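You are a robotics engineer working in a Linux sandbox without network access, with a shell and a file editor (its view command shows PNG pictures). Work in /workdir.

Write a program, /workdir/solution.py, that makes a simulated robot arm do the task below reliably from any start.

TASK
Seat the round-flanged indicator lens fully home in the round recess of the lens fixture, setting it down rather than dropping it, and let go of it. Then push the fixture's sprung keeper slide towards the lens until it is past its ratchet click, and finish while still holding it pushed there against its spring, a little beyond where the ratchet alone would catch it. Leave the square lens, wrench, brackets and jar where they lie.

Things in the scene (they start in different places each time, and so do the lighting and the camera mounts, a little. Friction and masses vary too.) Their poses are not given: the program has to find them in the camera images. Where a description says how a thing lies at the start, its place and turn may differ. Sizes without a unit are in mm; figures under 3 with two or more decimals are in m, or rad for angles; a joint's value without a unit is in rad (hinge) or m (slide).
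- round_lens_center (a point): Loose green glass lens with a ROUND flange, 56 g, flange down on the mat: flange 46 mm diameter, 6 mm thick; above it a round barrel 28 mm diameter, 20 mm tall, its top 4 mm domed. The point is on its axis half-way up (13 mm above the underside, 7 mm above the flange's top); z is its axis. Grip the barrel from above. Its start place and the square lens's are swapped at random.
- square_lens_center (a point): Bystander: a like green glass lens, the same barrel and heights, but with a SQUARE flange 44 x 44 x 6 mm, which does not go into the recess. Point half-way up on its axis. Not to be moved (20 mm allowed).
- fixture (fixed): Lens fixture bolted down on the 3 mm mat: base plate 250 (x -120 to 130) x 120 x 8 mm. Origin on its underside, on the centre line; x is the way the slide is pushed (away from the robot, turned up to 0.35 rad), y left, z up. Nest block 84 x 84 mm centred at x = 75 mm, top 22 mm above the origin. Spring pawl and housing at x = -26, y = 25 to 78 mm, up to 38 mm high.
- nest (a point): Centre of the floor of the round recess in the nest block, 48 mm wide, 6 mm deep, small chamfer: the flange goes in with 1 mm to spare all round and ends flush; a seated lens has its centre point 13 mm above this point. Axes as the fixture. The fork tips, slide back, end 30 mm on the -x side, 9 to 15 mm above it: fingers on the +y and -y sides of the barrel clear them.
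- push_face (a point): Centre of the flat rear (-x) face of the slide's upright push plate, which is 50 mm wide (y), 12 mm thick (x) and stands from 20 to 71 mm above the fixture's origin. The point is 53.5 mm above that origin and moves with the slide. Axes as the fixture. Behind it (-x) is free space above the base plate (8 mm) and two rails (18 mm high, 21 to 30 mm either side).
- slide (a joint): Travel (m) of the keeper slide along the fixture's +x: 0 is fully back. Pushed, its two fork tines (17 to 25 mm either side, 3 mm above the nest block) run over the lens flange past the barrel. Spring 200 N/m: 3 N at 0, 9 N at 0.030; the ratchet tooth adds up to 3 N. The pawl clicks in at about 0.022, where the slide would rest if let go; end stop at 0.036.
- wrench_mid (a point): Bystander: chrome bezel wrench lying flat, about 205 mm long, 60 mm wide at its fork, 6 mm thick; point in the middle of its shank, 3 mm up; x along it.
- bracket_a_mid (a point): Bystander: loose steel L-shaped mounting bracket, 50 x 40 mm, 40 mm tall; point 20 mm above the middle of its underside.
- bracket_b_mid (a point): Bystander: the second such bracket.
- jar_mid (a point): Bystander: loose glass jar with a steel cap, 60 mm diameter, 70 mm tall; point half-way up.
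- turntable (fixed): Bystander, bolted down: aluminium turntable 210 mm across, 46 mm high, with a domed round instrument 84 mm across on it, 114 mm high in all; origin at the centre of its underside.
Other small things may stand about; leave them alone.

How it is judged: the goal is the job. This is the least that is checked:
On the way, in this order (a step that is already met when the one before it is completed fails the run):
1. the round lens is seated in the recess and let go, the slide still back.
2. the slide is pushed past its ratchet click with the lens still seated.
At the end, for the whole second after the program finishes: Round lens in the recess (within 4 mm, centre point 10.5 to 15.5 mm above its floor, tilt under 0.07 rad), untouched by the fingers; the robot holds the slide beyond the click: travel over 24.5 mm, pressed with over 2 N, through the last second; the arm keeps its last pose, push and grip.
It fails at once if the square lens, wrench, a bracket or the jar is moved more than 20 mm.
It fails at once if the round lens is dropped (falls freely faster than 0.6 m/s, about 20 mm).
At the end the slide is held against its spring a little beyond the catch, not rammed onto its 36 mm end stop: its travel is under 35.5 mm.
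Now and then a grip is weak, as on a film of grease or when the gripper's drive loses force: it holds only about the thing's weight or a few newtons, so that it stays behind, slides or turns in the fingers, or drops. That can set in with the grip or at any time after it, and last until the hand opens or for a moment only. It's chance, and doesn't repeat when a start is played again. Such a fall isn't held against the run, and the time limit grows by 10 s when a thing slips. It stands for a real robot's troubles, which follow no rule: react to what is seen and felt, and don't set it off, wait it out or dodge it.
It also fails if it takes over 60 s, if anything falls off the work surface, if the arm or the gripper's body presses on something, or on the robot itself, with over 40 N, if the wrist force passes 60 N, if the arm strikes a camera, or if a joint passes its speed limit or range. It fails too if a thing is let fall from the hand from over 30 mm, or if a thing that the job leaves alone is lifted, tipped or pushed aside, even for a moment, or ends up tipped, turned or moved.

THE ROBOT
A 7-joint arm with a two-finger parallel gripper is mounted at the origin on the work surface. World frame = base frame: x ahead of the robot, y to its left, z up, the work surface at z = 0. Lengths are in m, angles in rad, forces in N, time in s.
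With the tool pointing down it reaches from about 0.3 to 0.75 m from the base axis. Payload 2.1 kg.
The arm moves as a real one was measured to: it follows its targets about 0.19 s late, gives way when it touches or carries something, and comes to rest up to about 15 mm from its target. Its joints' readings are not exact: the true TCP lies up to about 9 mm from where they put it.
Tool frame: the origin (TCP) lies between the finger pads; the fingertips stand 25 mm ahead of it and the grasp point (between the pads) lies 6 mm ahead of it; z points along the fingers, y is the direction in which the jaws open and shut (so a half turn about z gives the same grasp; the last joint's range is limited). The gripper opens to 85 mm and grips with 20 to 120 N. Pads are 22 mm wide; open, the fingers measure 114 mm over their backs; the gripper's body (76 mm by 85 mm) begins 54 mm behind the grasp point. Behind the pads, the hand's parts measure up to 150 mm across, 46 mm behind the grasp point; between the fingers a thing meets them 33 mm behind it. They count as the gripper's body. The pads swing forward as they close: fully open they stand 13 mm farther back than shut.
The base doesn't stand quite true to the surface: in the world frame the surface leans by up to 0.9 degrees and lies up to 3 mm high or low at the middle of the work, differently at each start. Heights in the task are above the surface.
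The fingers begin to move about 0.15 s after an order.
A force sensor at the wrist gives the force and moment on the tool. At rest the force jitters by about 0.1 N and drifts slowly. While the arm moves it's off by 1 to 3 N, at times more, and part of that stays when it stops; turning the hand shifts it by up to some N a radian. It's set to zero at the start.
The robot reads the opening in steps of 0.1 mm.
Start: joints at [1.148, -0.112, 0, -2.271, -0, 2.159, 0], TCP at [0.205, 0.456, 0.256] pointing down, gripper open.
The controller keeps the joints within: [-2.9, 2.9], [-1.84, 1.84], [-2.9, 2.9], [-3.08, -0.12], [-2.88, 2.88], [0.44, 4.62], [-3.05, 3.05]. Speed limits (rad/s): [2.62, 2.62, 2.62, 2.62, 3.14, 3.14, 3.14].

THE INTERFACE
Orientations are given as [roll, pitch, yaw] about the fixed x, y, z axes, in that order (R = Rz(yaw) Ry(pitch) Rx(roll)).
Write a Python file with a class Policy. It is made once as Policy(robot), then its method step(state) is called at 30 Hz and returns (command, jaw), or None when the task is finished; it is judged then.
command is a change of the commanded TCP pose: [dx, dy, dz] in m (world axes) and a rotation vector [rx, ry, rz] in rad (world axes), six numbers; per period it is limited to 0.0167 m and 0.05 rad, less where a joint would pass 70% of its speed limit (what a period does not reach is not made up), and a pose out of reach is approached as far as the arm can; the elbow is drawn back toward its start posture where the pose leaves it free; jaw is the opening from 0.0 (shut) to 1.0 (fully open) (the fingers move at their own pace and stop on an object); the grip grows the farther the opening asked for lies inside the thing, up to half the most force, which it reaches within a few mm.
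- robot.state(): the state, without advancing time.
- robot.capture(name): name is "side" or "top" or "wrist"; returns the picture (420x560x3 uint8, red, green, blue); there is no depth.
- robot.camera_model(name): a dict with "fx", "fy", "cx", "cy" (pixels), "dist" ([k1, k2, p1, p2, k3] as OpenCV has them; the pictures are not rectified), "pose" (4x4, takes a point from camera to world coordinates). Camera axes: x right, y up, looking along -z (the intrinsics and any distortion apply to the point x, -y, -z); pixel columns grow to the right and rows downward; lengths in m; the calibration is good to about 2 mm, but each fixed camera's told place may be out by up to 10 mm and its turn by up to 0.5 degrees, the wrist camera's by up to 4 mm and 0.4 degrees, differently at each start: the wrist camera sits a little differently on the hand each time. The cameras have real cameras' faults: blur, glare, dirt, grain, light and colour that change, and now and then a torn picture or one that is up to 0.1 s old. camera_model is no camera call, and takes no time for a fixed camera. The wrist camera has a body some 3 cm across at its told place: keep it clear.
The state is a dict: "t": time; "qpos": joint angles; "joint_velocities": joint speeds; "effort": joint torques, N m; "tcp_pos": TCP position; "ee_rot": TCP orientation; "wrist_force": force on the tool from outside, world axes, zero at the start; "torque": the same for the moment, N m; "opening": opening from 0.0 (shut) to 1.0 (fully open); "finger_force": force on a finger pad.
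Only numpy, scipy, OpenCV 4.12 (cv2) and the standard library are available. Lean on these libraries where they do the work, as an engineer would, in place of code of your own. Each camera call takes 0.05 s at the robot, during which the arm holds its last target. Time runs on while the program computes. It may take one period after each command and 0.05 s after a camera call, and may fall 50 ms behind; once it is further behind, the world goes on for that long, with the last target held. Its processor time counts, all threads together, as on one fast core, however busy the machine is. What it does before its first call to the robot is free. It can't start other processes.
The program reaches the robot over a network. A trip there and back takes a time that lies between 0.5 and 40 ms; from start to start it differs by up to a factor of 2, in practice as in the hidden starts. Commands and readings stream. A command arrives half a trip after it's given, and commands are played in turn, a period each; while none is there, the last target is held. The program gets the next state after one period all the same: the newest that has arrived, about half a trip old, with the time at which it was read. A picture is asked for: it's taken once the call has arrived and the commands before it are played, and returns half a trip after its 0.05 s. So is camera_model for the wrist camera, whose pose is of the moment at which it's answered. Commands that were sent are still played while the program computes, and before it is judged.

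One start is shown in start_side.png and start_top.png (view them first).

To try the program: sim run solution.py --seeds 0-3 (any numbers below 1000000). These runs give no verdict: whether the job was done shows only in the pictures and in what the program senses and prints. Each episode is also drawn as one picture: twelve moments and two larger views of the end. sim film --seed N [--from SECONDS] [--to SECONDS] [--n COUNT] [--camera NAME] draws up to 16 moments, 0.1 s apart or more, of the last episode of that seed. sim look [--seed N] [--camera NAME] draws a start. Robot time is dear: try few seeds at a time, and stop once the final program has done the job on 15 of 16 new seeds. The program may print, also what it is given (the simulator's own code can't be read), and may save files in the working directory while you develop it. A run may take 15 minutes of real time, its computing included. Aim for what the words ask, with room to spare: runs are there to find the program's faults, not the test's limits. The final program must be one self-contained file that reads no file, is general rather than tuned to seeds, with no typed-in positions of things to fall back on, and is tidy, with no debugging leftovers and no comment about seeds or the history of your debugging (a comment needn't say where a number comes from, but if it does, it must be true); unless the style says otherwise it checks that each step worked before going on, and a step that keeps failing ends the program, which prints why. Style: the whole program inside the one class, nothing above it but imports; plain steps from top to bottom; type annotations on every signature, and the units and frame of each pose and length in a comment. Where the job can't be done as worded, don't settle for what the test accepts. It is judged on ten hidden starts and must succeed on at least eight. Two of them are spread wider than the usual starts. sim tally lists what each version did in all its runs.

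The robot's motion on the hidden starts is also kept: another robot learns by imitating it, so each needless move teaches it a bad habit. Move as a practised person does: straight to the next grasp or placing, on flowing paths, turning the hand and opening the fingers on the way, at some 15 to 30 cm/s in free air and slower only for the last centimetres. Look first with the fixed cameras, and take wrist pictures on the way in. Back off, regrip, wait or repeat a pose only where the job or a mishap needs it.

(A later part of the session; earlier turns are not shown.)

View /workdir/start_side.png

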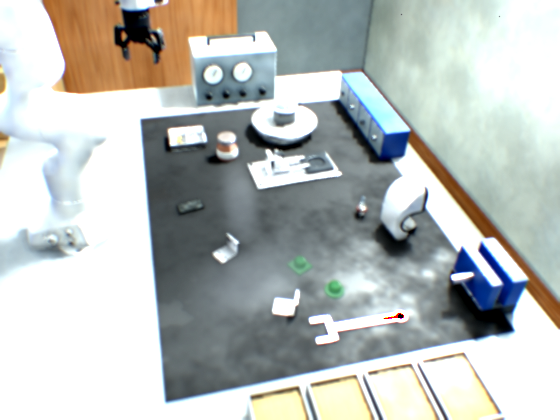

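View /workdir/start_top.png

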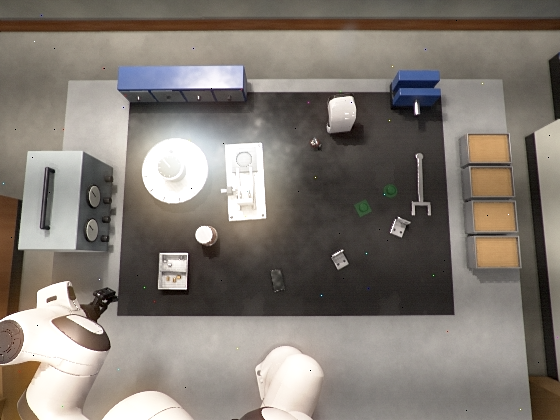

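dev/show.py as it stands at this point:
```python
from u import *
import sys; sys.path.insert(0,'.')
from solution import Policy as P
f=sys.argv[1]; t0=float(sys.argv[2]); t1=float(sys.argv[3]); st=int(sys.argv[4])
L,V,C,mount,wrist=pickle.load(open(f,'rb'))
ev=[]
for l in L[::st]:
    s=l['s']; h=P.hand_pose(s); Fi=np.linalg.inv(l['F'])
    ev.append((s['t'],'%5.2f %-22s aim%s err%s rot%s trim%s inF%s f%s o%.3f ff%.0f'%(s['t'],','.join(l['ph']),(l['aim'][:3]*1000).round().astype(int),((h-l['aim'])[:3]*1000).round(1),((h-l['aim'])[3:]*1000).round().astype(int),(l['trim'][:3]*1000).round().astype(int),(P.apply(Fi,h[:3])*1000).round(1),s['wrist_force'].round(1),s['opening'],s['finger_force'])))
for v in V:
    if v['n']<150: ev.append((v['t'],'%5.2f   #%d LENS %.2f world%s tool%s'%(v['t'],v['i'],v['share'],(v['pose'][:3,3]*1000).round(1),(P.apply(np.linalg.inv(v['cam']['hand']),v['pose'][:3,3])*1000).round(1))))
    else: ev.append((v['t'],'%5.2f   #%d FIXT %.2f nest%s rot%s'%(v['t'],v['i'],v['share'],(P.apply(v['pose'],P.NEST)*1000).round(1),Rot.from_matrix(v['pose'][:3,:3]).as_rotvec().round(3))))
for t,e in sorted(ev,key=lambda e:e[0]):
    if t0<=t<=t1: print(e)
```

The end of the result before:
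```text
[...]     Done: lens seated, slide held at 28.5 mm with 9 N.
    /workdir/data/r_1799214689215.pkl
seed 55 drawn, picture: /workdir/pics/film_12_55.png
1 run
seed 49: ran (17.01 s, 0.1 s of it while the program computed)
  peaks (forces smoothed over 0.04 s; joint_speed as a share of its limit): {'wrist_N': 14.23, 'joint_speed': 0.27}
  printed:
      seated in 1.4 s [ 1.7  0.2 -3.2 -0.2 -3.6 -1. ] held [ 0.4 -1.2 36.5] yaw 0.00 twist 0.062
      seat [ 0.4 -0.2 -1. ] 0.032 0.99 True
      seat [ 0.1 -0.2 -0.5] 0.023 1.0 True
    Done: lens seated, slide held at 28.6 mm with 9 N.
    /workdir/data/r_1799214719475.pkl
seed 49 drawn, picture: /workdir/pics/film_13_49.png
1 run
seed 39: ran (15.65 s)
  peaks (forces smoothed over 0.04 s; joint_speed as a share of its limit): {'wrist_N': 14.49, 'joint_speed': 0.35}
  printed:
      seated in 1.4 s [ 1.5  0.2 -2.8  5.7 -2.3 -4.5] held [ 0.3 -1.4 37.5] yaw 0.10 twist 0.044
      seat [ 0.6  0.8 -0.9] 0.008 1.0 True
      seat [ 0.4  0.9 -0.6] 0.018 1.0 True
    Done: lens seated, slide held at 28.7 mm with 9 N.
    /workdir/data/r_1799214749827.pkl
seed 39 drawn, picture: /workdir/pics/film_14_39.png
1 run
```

```bash
cd /workdir; f(){ python3 dev/show.py "$@" | sed 's/trim/t/; s/ rot\[[^]]*\] t/ t/' | cut -c1-150; }; f data/r_1799214657032.pkl 5.3 11.5 4; echo; f data/r_1799214719475.pkl 4.5 6.2 4;  f data/r_1799214719475.pkl 8.2 20 3
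```

View /workdir/pics/film_11_31.png

```text
 5.31   #14 FIXT 0.00 nest[612.4 -32.4  24.8] rot[ 0.     0.    -0.021]
 5.31   #14 LENS 1.00 world[ 557.8 -140.7    6.8] tool[-1.1 -3.  35.2]
 5.44 carry_lens:197         aim[ 559 -142   96] err[  0.9  -0.2 -54.8] t[ 2 -2 -1] inF[  24.9 -110.6   32.6] f[0.1 0.4 2.1] o0.295 ff59
 5.54   #15 FIXT 0.00 nest[612.4 -32.4  24.8] rot[ 0.     0.    -0.021]
 5.54   #15 LENS 1.00 world[ 557.2 -141.9    6.8] tool[-1.  -3.  35.2]
 5.64 carry_lens:197         aim[ 566 -129  121] err[ -2.4 -15.  -71.6] t[ 2 -2  0] inF[  28.2 -112.5   40.4] f[-0.2  1.6 -0.5] o0.295 ff59
 5.78   #16 FIXT 0.00 nest[612.4 -32.4  24.8] rot[ 0.     0.    -0.021]
 5.78   #16 LENS 1.00 world[ 562.4 -144.1   21.3] tool[-0.9 -3.  36.1]
 5.84 carry_lens:197         aim[ 573 -114  131] err[ -7.4 -28.7 -54.4] t[ 2 -2  1] inF[  30.9 -111.1   68.1] f[-0.4 -0.7 -0.4] o0.295 ff59
 6.01   #17 FIXT 0.42 nest[595.8  -9.8 -16.4] rot[0.007 0.01  0.029]
 6.01   #17 LENS 0.96 world[ 566.  -137.7   59.4] tool[ 0.1 -2.9 38.8]
 6.04 carry_lens:197         aim[ 577 -106  131] err[ -7.2 -26.4 -18.8] t[ 1 -1  3] inF[  34.6 -101.3  103.6] f[ 0.8 -1.5  0.1] o0.295 ff59
 6.21   #18 FIXT 0.57 nest[608.1 -22.7   5.8] rot[ 0.006 -0.001  0.029]
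 6.21   #18 LENS 1.00 world[ 571.5 -122.1   88.7] tool[-0.5 -2.9 37.1]
 6.24 carry_lens:197         aim[581 -99 131] err[ -6.  -17.4  -0.8] t[0 0 4] inF[ 39.1 -85.  121.6] f[ 1.1 -0.7 -0.2] o0.295 ff59
 6.41   #19 FIXT 0.72 nest[600.5 -30.6  22.7] rot[-0.008 -0.02   0.021]
 6.41   #19 LENS 1.00 world[ 573.8 -108.5   95.6] tool[-0.8 -2.8 36.1]
 6.44 carry_lens:197         aim[583 -92 131] err[ -7.5 -13.4   0.5] t[1 0 4] inF[ 50.9 -74.6 125. ] f[-0.4  0.9 -0.6] o0.295 ff59
 6.58 carry_lens:197         aim[585 -86 131] err[ -8.3 -13.    1. ] t[1 0 4] inF[ 50.3 -69.8 125.6] f[-1.9  0.1 -1. ] o0.295 ff59
 6.64   #20 FIXT 0.83 nest[602.2 -29.6  21.9] rot[-0.012 -0.013  0.02 ]
 6.64   #20 LENS 1.00 world[574.2 -97.4  96.4] tool[-0.9 -2.8 35.9]
 6.78 carry_lens:197         aim[587 -78 131] err[ -7.7 -14.1   1.9] t[3 0 3] inF[ 53.6 -63.1 126.4] f[ 0.2 -0.3 -0.8] o0.295 ff59
 6.83   #21 FIXT 0.81 nest[601.6 -29.6  23.1] rot[-0.006 -0.027  0.025]
 6.83   #21 LENS 1.00 world[577.4 -90.5  97.1] tool[-0.9 -2.7 36. ]
 6.97 carry_lens:197         aim[590 -70 131] err[ -6.9 -17.1   1.4] t[4 0 2] inF[ 56.8 -58.  125.9] f[-0.1 -1.6 -1.2] o0.295 ff59
 7.07   #22 FIXT 0.70 nest[603.1 -29.3  23.5] rot[-0.003 -0.029  0.016]
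 7.07   #22 LENS 1.00 world[581.4 -84.1  96.9] tool[-1.1 -2.7 35.5]
 7.17 carry_lens:197         aim[600 -46 117] err[-14.4 -34.9  14.9] t[4 1 2] inF[ 59.9 -51.6 124.6] f[ 0.7 -1.6 -0.4] o0.295 ff59
 7.27   #23 FIXT 0.80 nest[604.  -29.2  23.5] rot[ 0.003 -0.021  0.016]
 7.27   #23 LENS 1.00 world[584.9 -77.2  95.9] tool[-1.1 -2.6 35.4]
 7.37 carry_lens:197         aim[606 -33 104] err[-16.7 -39.2  25.8] t[4 1 2] inF[ 63.2 -42.5 122.8] f[-0.  -0.6 -0.5] o0.295 ff59
 7.47   #24 FIXT 0.84 nest[605.2 -28.4  23.7] rot[-0.004 -0.025  0.018]
 7.47   #24 LENS 1.00 world[589.5 -65.7  93.4] tool[-1.  -2.5 35.7]
 7.57 carry_lens:197         aim[607 -33  90] err[-10.6 -18.   31.7] t[5 2 1] inF[ 68.3 -21.2 114.6] f[ 1.6 -0.2 -1.7] o0.295 ff59
 7.70   #25 FIXT 0.78 nest[606.4 -27.7  26.7] rot[-0.05  -0.029  0.017]
 7.70   #25 LENS 1.00 world[596.9 -39.3  81.1] tool[-1.2 -2.4 35.1]
 7.77 carry_lens:197         aim[608 -31  84] err[-6.6 -0.3 22.3] t[6 3 0] inF[71.7 -3.2 98.9] f[ 0.8 -0.9 -1.5] o0.295 ff59
 7.90   #26 FIXT 0.82 nest[607.5 -28.8  24.5] rot[-0.004 -0.032  0.022]
 7.90   #26 LENS 1.00 world[600.8 -27.5  63.7] tool[-0.9 -2.4 36.2]
 7.97 carry_lens:197         aim[608 -31  79] err[-3.1  2.2 13. ] t[ 7  1 -1] inF[74.7 -0.6 83.1] f[ 1.5 -1.4  0.5] o0.295 ff59
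 8.10   #27 FIXT 0.90 nest[607.5 -28.4  24.3] rot[-0.005 -0.031  0.025]
 8.10   #27 LENS 1.00 world[603.5 -27.9  51.4] tool[-1.2 -2.4 35.4]
 8.17 carry_lens:197         aim[608 -31  73] err[-1.4  0.4  8.9] t[ 8  1 -1] inF[76.2 -2.6 73.4] f[ 0.4 -1.4  0.1] o0.295 ff59
 8.33   #28 FIXT 0.92 nest[606.9 -28.4  24.1] rot[-0.003 -0.029  0.026]
 8.33   #28 LENS 1.00 world[606.2 -29.9  43.7] tool[-1.2 -2.4 35.5]
 8.37 carry_lens:197         aim[609 -31  68] err[-0.1 -1.4 10. ] t[8 1 0] inF[77.9 -4.  69.5] f[-0.  -1.7 -0.8] o0.295 ff59
 8.50 seat_lens:21,seat_lens:218 aim[608 -31  65] err[ 0.9 -1.5 10.3] t[8 1 0] inF[78.8 -4.1 67.5] f[-0.5 -2.   0.3] o0.295 ff59
 8.57   #29 FIXT 0.93 nest[607.  -28.2  23.6] rot[-0.003 -0.027  0.028]
 8.57   #29 LENS 1.00 world[608.  -29.7  39.9] tool[-1.2 -2.5 35.4]
 8.70 seat_lens:21,seat_lens:218 aim[608 -31  62] err[1.6 0.3 8.7] t[7 1 0] inF[79.3 -2.3 62.5] f[-0.  -2.4 -0.9] o0.295 ff59
 8.80   #30 FIXT 0.93 nest[606.9 -28.3  24.1] rot[-0.004 -0.031  0.025]
 8.80   #30 LENS 1.00 world[608.8 -27.6  34. ] tool[-1.2 -2.4 35.4]
 8.90 seat_lens:21,seat_lens:218 aim[608 -31  58] err[2.  1.1 7.7] t[6 1 0] inF[79.5 -1.4 57.6] f[ 0.2 -1.2 -0.2] o0.295 ff59
 9.03   #31 FIXT 0.94 nest[606.7 -28.3  23.9] rot[-0.004 -0.027  0.026]
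 9.03   #31 LENS 1.00 world[609.8 -26.9  29.2] tool[-0.9 -2.5 36. ]
 9.10 seat_lens:21,seat_lens:218 aim[608 -31  56] err[3.3 0.8 8.8] t[5 0 0] inF[80.7 -1.7 57.2] f[-0.2 -1.9  1.9] o0.295 ff59
 9.27   #32 FIXT 0.94 nest[606.8 -28.3  23.9] rot[-0.005 -0.03   0.026]
 9.27   #32 LENS 1.00 world[610.8 -27.   29.4] tool[-1.  -2.5 35.7]
 9.30 seat_lens:21,seat_lens:218 aim[608 -31  55] err[3.8 0.8 9.6] t[3 0 0] inF[81.1 -1.8 56.8] f[-0.2 -1.9  4.8] o0.295 ff59
 9.43 seat_lens:21,seat_lens:218 aim[608 -31  55] err[4.1 0.8 9.4] t[2 0 0] inF[81.3 -1.7 56.7] f[-0.2 -1.7  5.2] o0.295 ff59
 9.50   #33 FIXT 0.94 nest[606.6 -28.3  23.9] rot[-0.004 -0.03   0.026]
 9.50   #33 LENS 1.00 world[611.3 -26.9  28.7] tool[-0.7 -2.5 36.1]
 9.63 seat_lens:21,seat_lens:218 aim[608 -31  57] err[4.2 0.8 7.7] t[ 0 -1  0] inF[81.4 -1.7 56.6] f[-0.5 -1.7  6.4] o0.295 ff60
 9.72   #34 FIXT 0.95 nest[606.6 -28.3  23.8] rot[-0.005 -0.029  0.026]
 9.72   #34 LENS 1.00 world[611.5 -27.   28.5] tool[-0.7 -2.5 36.1]
 9.82 seat_lens:21,seat_lens:218 aim[607 -31  59] err[4.6 0.8 5.8] t[-2 -1  0] inF[81.6 -1.8 56.5] f[ 0.1 -1.5  7.6] o0.295 ff60
 9.96   #35 FIXT 0.93 nest[606.5 -28.3  23.8] rot[-0.005 -0.029  0.026]
 9.96   #35 LENS 1.00 world[611.6 -27.1  28.5] tool[-0.7 -2.5 36.1]
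10.03 seat_lens:21,seat_lens:218 aim[607 -31  61] err[4.7 0.7 3.9] t[-4 -2  0] inF[81.6 -1.8 56.7] f[ 1.2 -1.   6. ] o0.295 ff60
10.19   #36 FIXT 0.93 nest[606.5 -28.3  23.8] rot[-0.005 -0.028  0.026]
10.19   #36 LENS 1.00 world[611.4 -27.3  28.6] tool[-0.6 -2.5 36.1]
10.22 seat_lens:21,seat_lens:218 aim[607 -31  62] err[4.  0.4 2.7] t[-6 -2  0] inF[80.9 -2.2 56.7] f[ 0.7 -0.8  4.9] o0.295 ff59
10.36 seat_lens:21,seat_lens:218 aim[607 -30  62] err[ 2.4 -0.4  2.1] t[-7 -2  0] inF[79.3 -3.  56.6] f[ 0.9 -1.3  4. ] o0.295 ff59
10.43   #37 FIXT 0.93 nest[605.3 -28.6  23.4] rot[-0.006 -0.028  0.027]
10.43   #37 LENS 1.00 world[608.5 -28.6  28.3] tool[-0.8 -2.4 35.9]
10.56 seat_lens:21,seat_lens:218 aim[607 -30  60] err[-0.6 -0.3  1.5] t[-7 -2  0] inF[76.4 -2.9 53.8] f[ 3.5 -1.6 -0.4] o0.295 ff59
10.66   #38 FIXT 0.94 nest[606.5 -27.9  24. ] rot[-0.005 -0.031  0.027]
10.66   #38 LENS 1.00 world[605.8 -28.4  26. ] tool[-1.  -2.4 35.7]
10.76 seat_lens:21,seat_lens:218 aim[608 -30  57] err[-0.7 -0.7  5. ] t[-6 -1  0] inF[76.4 -2.9 53.7] f[ 3.7 -1.4 -0.1] o0.295 ff59
10.89   #39 FIXT 0.93 nest[606.5 -27.9  24. ] rot[-0.004 -0.031  0.027]
10.89   #39 LENS 1.00 world[605.8 -28.3  25.9] tool[-1.1 -2.4 35.6]
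10.96 seat_lens:21,seat_lens:218 aim[608 -30  53] err[-0.8 -1.2  8.2] t[-6 -1  0] inF[76.4 -3.  53.4] f[ 3.7 -1.7 -0.1] o0.295 ff59
11.12   #40 FIXT 0.94 nest[606.5 -27.9  23.9] rot[-0.005 -0.031  0.027]
11.12   #40 LENS 1.00 world[605.9 -28.3  25.6] tool[-1.  -2.4 35.7]
11.16 seat_lens:21,seat_lens:218 aim[607 -30  50] err[-0.1 -0.9 10.8] t[-6 -1  0] inF[76.4 -2.8 52.7] f[ 3.2 -1.7 -0. ] o0.295 ff59
11.29 seat_lens:21,seat_lens:218 aim[607 -30  48] err[ 0.4 -0.4 11.2] t[-5 -1  0] inF[76.5 -2.6 51. ] f[ 3.2 -2.1  2.4] o0.295 ff59
11.36   #41 FIXT 0.94 nest[606.5 -27.8  24.1] rot[-0.005 -0.032  0.027]
11.36   #41 LENS 0.96 world[607.1 -28.   22. ] tool[ 0.2 -2.3 37. ]
11.49 let_go:232,wait:383    aim[607 -30  63] err[ 0.  0. -4.] t[-5 -1  0] inF[76.3 -2.6 50.6] f[ 1.6 -2.1  6. ] o0.295 ff60

 4.52   #11 LENS 0.99 world[ 620.3 -225.2    3.3] tool[-0.2 -1.4 61.9]
 4.55 grip_lens:160,move:372 aim[ 620 -226   45] err[ 2.6  0.2 15. ] t[ 6 -2 -1] inF[  35.6 -424.9   57.6] f[0.5 1.5 0.5] o0.619 ff0
 4.72   #12 LENS 0.99 world[ 620.4 -225.     3.2] tool[-2.1 -1.4 52. ]
 4.75 grip_lens:160,move:372 aim[ 620 -225   39] err[ 3.2 -1.2 12.7] t[ 6 -2 -1] inF[  36.4 -425.4   49.4] f[-0.3  1.9  0.2] o0.619 ff0
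 4.88 grip_lens:161,wait:383 aim[ 620 -225   39] err[ 2.8 -1.4  8.4] t[ 5 -2 -2] inF[  36.  -425.5   45. ] f[ 0.9  1.2 -0.1] o0.619 ff0
 5.02 grip_lens:161,wait:383 aim[ 620 -225   39] err[ 2.2 -0.4  3.8] t[ 4 -2 -2] inF[  35.5 -424.4   40.4] f[-0.2  1.1  0.4] o0.619 ff0
 5.15 grip_lens:165,wait:383 aim[ 620 -225   39] err[1.5 1.1 0. ] t[ 3 -2 -2] inF[  35.  -422.9   36.6] f[-0.1  1.1  0.2] o0.619 ff0
 5.28 grip_lens:165,wait:383 aim[ 620 -225   39] err[ 1.2  1.3 -1.4] t[ 3 -2 -1] inF[  34.6 -422.7   35.2] f[-0.   1.2 -0.4] o0.508 ff0
 5.42 carry_lens:197         aim[ 620 -225   46] err[ 1.3  0.4 -7.8] t[ 3 -3 -1] inF[  34.7 -423.6   35.4] f[0.3 1.7 0.2] o0.298 ff59
 5.55 carry_lens:197         aim[ 620 -225   73] err[  1.2  -0.1 -34.4] t[ 2 -3  0] inF[  34.5 -424.1   35.5] f[ 0.1  0.6 -1.1] o0.298 ff59
 5.68 carry_lens:197         aim[ 620 -225   99] err[  0.9  -0.6 -60.9] t[ 2 -3  0] inF[  34.2 -424.6   35.7] f[-0.2  0.8 -1.7] o0.298 ff59
 5.82 carry_lens:197         aim[ 621 -204  120] err[  2.7 -23.7 -75.2] t[ 2 -2  0] inF[  36.4 -426.2   42. ] f[-0.1  0.8 -2.8] o0.298 ff59
 5.95 carry_lens:197         aim[ 621 -178  125] err[  5.7 -49.9 -62.4] t[ 2 -2  1] inF[  39.9 -427.    60.4] f[ 1.2  1.8 -2.2] o0.298 ff59
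 6.08 carry_lens:197         aim[ 622 -143  125] err[  7.8 -78.8 -35.7] t[ 1 -2  1] inF[  43.4 -421.5   87.1] f[ 1.   0.9 -0.9] o0.298 ff59
 8.25   #17 FIXT 0.96 nest[620.3 204.2  24.9] rot[ 0.007 -0.026  0.135]
 8.25   #17 LENS 0.82 world[614.9 203.6  62.8] tool[ 0.4 -1.2 36.4]
 8.32 carry_lens:197         aim[620 204  78] err[-4.4 -0.6 14.7] t[6 1 0] inF[72.6 -0.2 83.6] f[ 0.1  1.  -0.8] o0.298 ff59
 8.42 carry_lens:197         aim[620 203  75] err[-3.7 -0.1 12.3] t[7 1 0] inF[73.2 -0.  78.4] f[-0.5  1.5 -0.9] o0.298 ff59
 8.48   #18 FIXT 0.96 nest[620.1 204.5  25. ] rot[ 0.007 -0.027  0.137]
 8.48   #18 LENS 0.89 world[617.  204.6  49.6] tool[ 0.6 -1.2 36.9]
 8.58 carry_lens:197         aim[620 203  70] err[-2.   1.   9.9] t[8 1 0] inF[74.4  0.4 71.3] f[ 0.4  0.8 -1.1] o0.298 ff59
 8.72   #19 FIXT 0.97 nest[619.8 204.6  25.2] rot[ 0.006 -0.026  0.138]
 8.72   #19 LENS 0.84 world[618.7 205.1  41.1] tool[ 0.4 -1.  36.8]
 8.75 seat_lens:21,seat_lens:218 aim[620 203  68] err[-0.8  1.1  7.9] t[8 1 0] inF[75.2  0.2 66.9] f[ 0.3  1.  -0.6] o0.298 ff59
 8.85 seat_lens:21,seat_lens:218 aim[620 203  66] err[-0.6  1.2  7.6] t[8 1 0] inF[75.4  0.3 64.8] f[-0.1  1.3 -0.3] o0.298 ff59
 8.95   #20 FIXT 0.97 nest[619.7 204.7  25.2] rot[ 0.006 -0.025  0.138]
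 8.95   #20 LENS 0.84 world[619.6 205.5  36. ] tool[ 0.4 -1.2 36.8]
 9.02 seat_lens:21,seat_lens:218 aim[620 203  63] err[-0.1  0.9  7.1] t[9 0 0] inF[75.8 -0.1 61.2] f[ 0.1  1.1 -0.5] o0.298 ff59
 9.12 seat_lens:21,seat_lens:218 aim[619 204  61] err[0.1 0.6 7. ] t[9 0 0] inF[75.8 -0.3 59.4] f[ 0.2  1.2 -0.1] o0.298 ff59
 9.18   #21 FIXT 0.97 nest[619.6 204.8  25.2] rot[ 0.005 -0.025  0.139]
 9.18   #21 LENS 0.83 world[619.8 205.2  31.5] tool[ 0.4 -0.9 36.8]
 9.28 seat_lens:21,seat_lens:218 aim[619 204  59] err[0.1 0.6 6.9] t[ 9 -1  0] inF[75.8 -0.3 56.5] f[ 0.2  1.4 -0.5] o0.298 ff59
 9.38   #22 FIXT 0.97 nest[619.4 204.8  25.4] rot[ 0.006 -0.027  0.139]
 9.38   #22 LENS 0.87 world[619.8 205.3  28.3] tool[ 0.3 -1.1 36.7]
 9.44 seat_lens:21,seat_lens:218 aim[619 204  57] err[0.6 0.5 7.4] t[ 9 -1  0] inF[76.3 -0.6 54.8] f[0. 1. 2.] o0.298 ff59
 9.54 seat_lens:21,seat_lens:218 aim[619 204  55] err[1.2 0.2 8.4] t[ 9 -1  0] inF[76.9 -0.7 54.7] f[0.2 0.9 0.8] o0.298 ff59
 9.61   #23 FIXT 0.97 nest[619.2 204.8  25.2] rot[ 0.006 -0.026  0.139]
 9.61   #23 LENS 0.85 world[620.8 205.1  26.8] tool[ 0.4 -0.9 36.9]
 9.71 seat_lens:21,seat_lens:218 aim[619 204  53] err[1.3 0.  7.8] t[ 8 -1  0] inF[77.  -0.9 51.5] f[ 1.   0.6 -0.3] o0.298 ff59
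 9.83   #24 FIXT 0.98 nest[619.2 204.8  25.6] rot[ 0.009 -0.027  0.14 ]
 9.83   #24 LENS 0.91 world[620.8 205.1  22.7] tool[ 0.4 -1.3 36.4]
 9.87 seat_lens:21,seat_lens:218 aim[619 204  51] err[1.7 0.1 8.1] t[ 8 -1  0] inF[77.3 -1.  49.3] f[-0.1  0.9  1.5] o0.298 ff59
 9.97 seat_lens:21,seat_lens:218 aim[619 204  50] err[1.7 0.1 8.9] t[ 7 -1  0] inF[77.3 -1.  49.3] f[-0.   0.7  1.9] o0.298 ff59
10.07   #25 FIXT 0.98 nest[619.  204.8  25.3] rot[ 0.007 -0.026  0.14 ]
10.07   #25 LENS 0.91 world[621.1 205.1  22.2] tool[ 0.3 -1.2 36.5]
10.13 let_go:232,wait:383    aim[621 204  63] err[ 0.  0. -4.] t[ 7 -1  0] inF[77.3 -1.  49.3] f[-0.3  0.7  3.3] o0.298 ff59
10.23 let_go:232,wait:383    aim[621 204  63] err[-0. -0. -4.] t[ 7 -1  0] inF[77.3 -1.1 49.2] f[-0.1  0.5  4. ] o0.298 ff59
10.33 let_go:232,wait:383    aim[621 204  63] err[-0.1 -0.  -4.3] t[ 7 -1  0] inF[77.2 -1.1 49. ] f[-0.2  1.2  0.2] o0.354 ff0
10.43 let_go:236,move:372    aim[617 204  80] err[  3.2  -0.3 -23. ] t[ 7 -1 -1] inF[76.8 -1.3 47.9] f[ 0.4  0.8 -0.3] o0.527 ff0
10.53 let_go:236,move:372    aim[613 204  98] err[  7.1  -0.5 -40.5] t[ 7 -1 -1] inF[77.  -1.4 48. ] f[-0.2  0.9 -0.3] o0.619 ff0
10.63 let_go:237,move:372    aim[599 203 107] err[ 22.7   1.  -48. ] t[ 6 -1 -1] inF[78.6 -1.  49.5] f[-0.1  0.6 -0.5] o0.619 ff0
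10.73 let_go:237,move:372    aim[580 201 112] err[ 44.2   3.2 -48.4] t[ 6 -1  0] inF[80.9 -0.5 53.8] f[ 0.1  0.7 -0.7] o0.619 ff0
10.83 let_go:237,move:372    aim[561 200 117] err[ 64.8   5.2 -44.1] t[ 6 -1  0] inF[82.5 -0.  62.9] f[ 1.3  0.8 -0.2] o0.619 ff0
10.89   #26 FIXT 0.97 nest[619.2 204.4  25.4] rot[ 0.007 -0.017  0.138]
10.89   #26 LENS 0.99 world[619.6 204.2  24.4] tool[-6.6  0.2 49.1]
10.99 let_go:237,move:372    aim[530 197 124] err[ 88.7   7.9 -32.1] t[ 5 -1  1] inF[76.3  0.8 82.8] f[ 0.1 -0.4  0. ] o0.619 ff0
11.12   #27 FIXT 0.94 nest[618.2 204.6  26.4] rot[ 0.006 -0.026  0.14 ]
11.12   #27 LENS 1.00 world[618.3 204.4  25.9] tool[ 6.8  1.8 74.6]
11.16 go_behind_slide:270,move:372 aim[522 197 126] err[ 72.6   6.9 -20.2] t[ 4 -1  1] inF[52.3  1.2 97.4] f[ 0.9 -0.1  1. ] o0.619 ff0
11.26 go_behind_slide:271,move:372 aim[502 195 126] err[ 72.7   6.6 -13.9] t[ 3 -2  1] inF[ 32.6   0.9 103.7] f[ 0.3  1.4 -1.1] o0.619 ff0
11.35   #28 FIXT 0.85 nest[620.6 207.5  26.8] rot[ 0.006 -0.031  0.138]
11.42 go_behind_slide:271,move:372 aim[470 192 126] err[74.3  5.9 -6.5] t[ 1 -2  2] inF[  2.6   0.3 110.5] f[-1.8  2.4 -1.1] o0.466 ff0
11.52 go_behind_slide:271,move:372 aim[450 191 125] err[79.4  5.6 -3.1] t[ 1 -2  2] inF[-11.2  -0.5 114.1] f[-0.6  1.4 -0.1] o0.290 ff0
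11.58   #29 FIXT 0.87 nest[617.  209.4  25.6] rot[-0.004 -0.016  0.137]
11.68 go_behind_slide:272,move:372 aim[433 189 115] err[70.   3.3  7.4] t[ 0 -2  2] inF[-37.7  -2.1 115.1] f[-0.1  2.8 -1. ] o0.007 ff0
11.81   #30 FIXT 0.94 nest[618.5 211.9  24.7] rot[ 0.001 -0.009  0.136]
11.84 go_behind_slide:272,move:372 aim[436 190  97] err[40.3  0.3 23.2] t[-1 -2  3] inF[-67.4  -2.8 113. ] f[-0.2  0.2  0.1] o0.000 ff0
11.94 go_behind_slide:273,move:372 aim[439 190  90] err[19.2 -1.  28.6] t[-2 -1  3] inF[-85.5  -2.5 111.4] f[-0.5  0.5  1.7] o0.000 ff0
12.04   #31 FIXT 1.00 nest[618.3 214.6  24.9] rot[ 0.003 -0.009  0.136]
12.11 go_behind_slide:273,move:372 aim[444 191  78] err[-5.9 -3.5 32.7] t[-3 -1  3] inF[-105.9   -3.   103.3] f[-1.4  1.1 -1.1] o0.000 ff0
12.23   #32 FIXT 0.82 nest[619.3 216.6  25.3] rot[ 0.009 -0.006  0.138]
12.27 push_slide:293         aim[449 191  78] err[-16.4  -5.5  23.1] t[-2  0  2] inF[-111.9   -4.4   93.7] f[-0.7 -0.7  0.6] o0.000 ff0
12.37 push_slide:293         aim[452 192  78] err[-19.   -5.3  16.8] t[-1  0  1] inF[-111.6   -4.1   87.5] f[ 0.9 -0.2  0.7] o0.000 ff0
12.47   #33 FIXT 0.78 nest[618.9 216.6  24.8] rot[ 0.004 -0.006  0.135]
12.53 push_slide:293         aim[457 192  78] err[-20.9  -4.    6.1] t[ 2  1 -1] inF[-109.5   -2.9   76.3] f[ 0.5  0.4 -1.4] o0.000 ff0
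12.63 push_slide:293         aim[460 192  78] err[-20.8  -3.    1.5] t[ 4  2 -1] inF[-106.6   -2.3   71.5] f[-1.5  0.8 -0.1] o0.000 ff0
12.70   #34 FIXT 0.75 nest[619.3 216.5  25.1] rot[ 0.002 -0.006  0.135]
12.80 push_slide:293         aim[465 193  78] err[-15.3  -1.1  -0.9] t[ 6  2 -1] inF[-96.   -0.7  69.2] f[ 0.1  0.4 -0.3] o0.000 ff0
12.90 push_slide:293         aim[468 193  78] err[-12.7  -0.5  -1. ] t[ 6  2 -1] inF[-90.3  -0.2  69.1] f[ 0.4  0.7 -0.7] o0.000 ff0
13.00 push_slide:312         aim[473 194  78] err[-12.4  -0.4  -0.8] t[ 6  2 -1] inF[-85.7  -0.   69.3] f[-3.3  0.5  2.3] o0.000 ff2
13.10 push_slide:312         aim[476 194  78] err[-14.3  -0.5  -0.8] t[ 6  2 -1] inF[-84.1  -0.   69.4] f[-4.   0.4  1.8] o0.000 ff2
13.20 push_slide:312         aim[479 194  78] err[-16.5  -0.7  -0.8] t[ 6  2 -1] inF[-83.   -0.   69.4] f[-3.6 -0.2  1.9] o0.000 ff2
13.30 push_slide:312         aim[482 194  78] err[-17.9  -0.8  -0.8] t[ 6  2 -1] inF[-81.3  -0.   69.4] f[-4.2  0.   1.7] o0.000 ff2
13.40 push_slide:312         aim[485 195  78] err[-19.4  -1.   -0.8] t[ 6  2 -1] inF[-80.   -0.1  69.4] f[-6.8 -0.6  2.7] o0.000 ff4
13.50 push_slide:312         aim[488 195  78] err[-22.   -1.2  -0.8] t[ 6  2 -1] inF[-79.8  -0.1  69.5] f[-8.2 -0.8  3.8] o0.000 ff4
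13.60 push_slide:312         aim[491 195  78] err[-24.3  -1.5  -0.7] t[ 6  2 -1] inF[-79.3  -0.2  69.6] f[-8.9 -0.5  3.8] o0.000 ff5
13.70 push_slide:312         aim[493 195  78] err[-25.8  -1.6  -0.7] t[ 6  2 -1] inF[-78.2  -0.2  69.6] f[-9.7 -0.3  3.5] o0.000 ff5
13.80 push_slide:312         aim[496 195  79] err[-27.   -1.7  -0.7] t[ 6  2 -1] inF[-76.9  -0.2  69.6] f[-10.5  -0.5   4.6] o0.000 ff5
13.90 push_slide:312         aim[498 196  79] err[-27.9  -1.8  -0.7] t[ 6  2 -1] inF[-75.5  -0.2  69.7] f[-10.8  -0.8   5. ] o0.000 ff6
14.00 push_slide:312         aim[500 196  79] err[-28.7  -1.9  -0.7] t[ 6  2 -1] inF[-74.2  -0.2  69.7] f[-11.8  -1.4   4.8] o0.000 ff6
14.10 push_slide:312         aim[502 196  79] err[-29.3  -1.9  -0.7] t[ 6  2 -1] inF[-72.8  -0.3  69.7] f[-12.4  -0.9   5.4] o0.000 ff6
14.20 push_slide:312         aim[504 196  79] err[-29.8  -2.   -0.6] t[ 6  2 -1] inF[-71.6  -0.3  69.7] f[-12.6  -0.8   6. ] o0.000 ff6
14.30 push_slide:312         aim[506 196  79] err[-30.3  -2.   -0.6] t[ 6  2 -1] inF[-70.4  -0.3  69.8] f[-12.9  -1.4   5.9] o0.000 ff6
14.40 push_slide:314,wait:383 aim[506 196  79] err[-27.1  -1.8  -0.6] t[-2  1 -1] inF[-67.2  -0.3  69.7] f[-6.4 -0.9  1.9] o0.000 ff3
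14.50 push_slide:314,wait:383 aim[506 196  79] err[-22.8  -1.4  -0.7] t[-2  1 -1] inF[-62.9  -0.2  69.6] f[-7.1 -0.6  3.4] o0.000 ff4
14.60 push_slide:314,wait:383 aim[506 196  79] err[-22.1  -1.3  -0.7] t[-2  1 -1] inF[-62.2  -0.2  69.6] f[-8.2 -0.6  3.5] o0.000 ff4
14.70 push_slide:314,wait:383 aim[506 196  79] err[-22.1  -1.3  -0.7] t[-2  1 -1] inF[-62.2  -0.2  69.6] f[-8.2 -0.4  3.7] o0.000 ff4
14.80 push_slide:320         aim[507 196  79] err[-23.3  -1.4  -0.7] t[-2  1 -1] inF[-62.2  -0.2  69.6] f[-8.  -0.5  3.8] o0.000 ff4
14.90 push_slide:320         aim[508 196  79] err[-24.5  -1.5  -0.7] t[-2  1 -1] inF[-62.2  -0.2  69.6] f[-8.  -0.6  3.7] o0.000 ff4
15.00 push_slide:320         aim[509 196  79] err[-25.7  -1.6  -0.7] t[-2  1 -1] inF[-62.2  -0.2  69.6] f[-8.  -0.3  3.7] o0.000 ff4
15.10 push_slide:320         aim[510 196  79] err[-26.8  -1.7  -0.7] t[-2  1 -1] inF[-62.1  -0.2  69.6] f[-8.3 -0.4  3.6] o0.000 ff4
15.20 push_slide:320         aim[512 197  79] err[-27.4  -1.7  -0.7] t[-2  1 -1] inF[-61.5  -0.2  69.6] f[-8.2 -0.3  3.7] o0.000 ff4
15.30 push_slide:320         aim[513 197  79] err[-27.7  -1.8  -0.8] t[-2  1 -1] inF[-60.6  -0.2  69.6] f[-8.3 -0.5  3.7] o0.000 ff4
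15.40 push_slide:320         aim[513 197  79] err[-27.1  -1.7  -0.8] t[-2  1 -1] inF[-59.6  -0.2  69.6] f[-8.2 -0.9  3.7] o0.000 ff4
15.50 push_slide:320         aim[513 197  79] err[-26.   -1.6  -0.8] t[-2  1 -1] inF[-58.5  -0.2  69.6] f[-8.6 -0.7  4.1] o0.000 ff4
```

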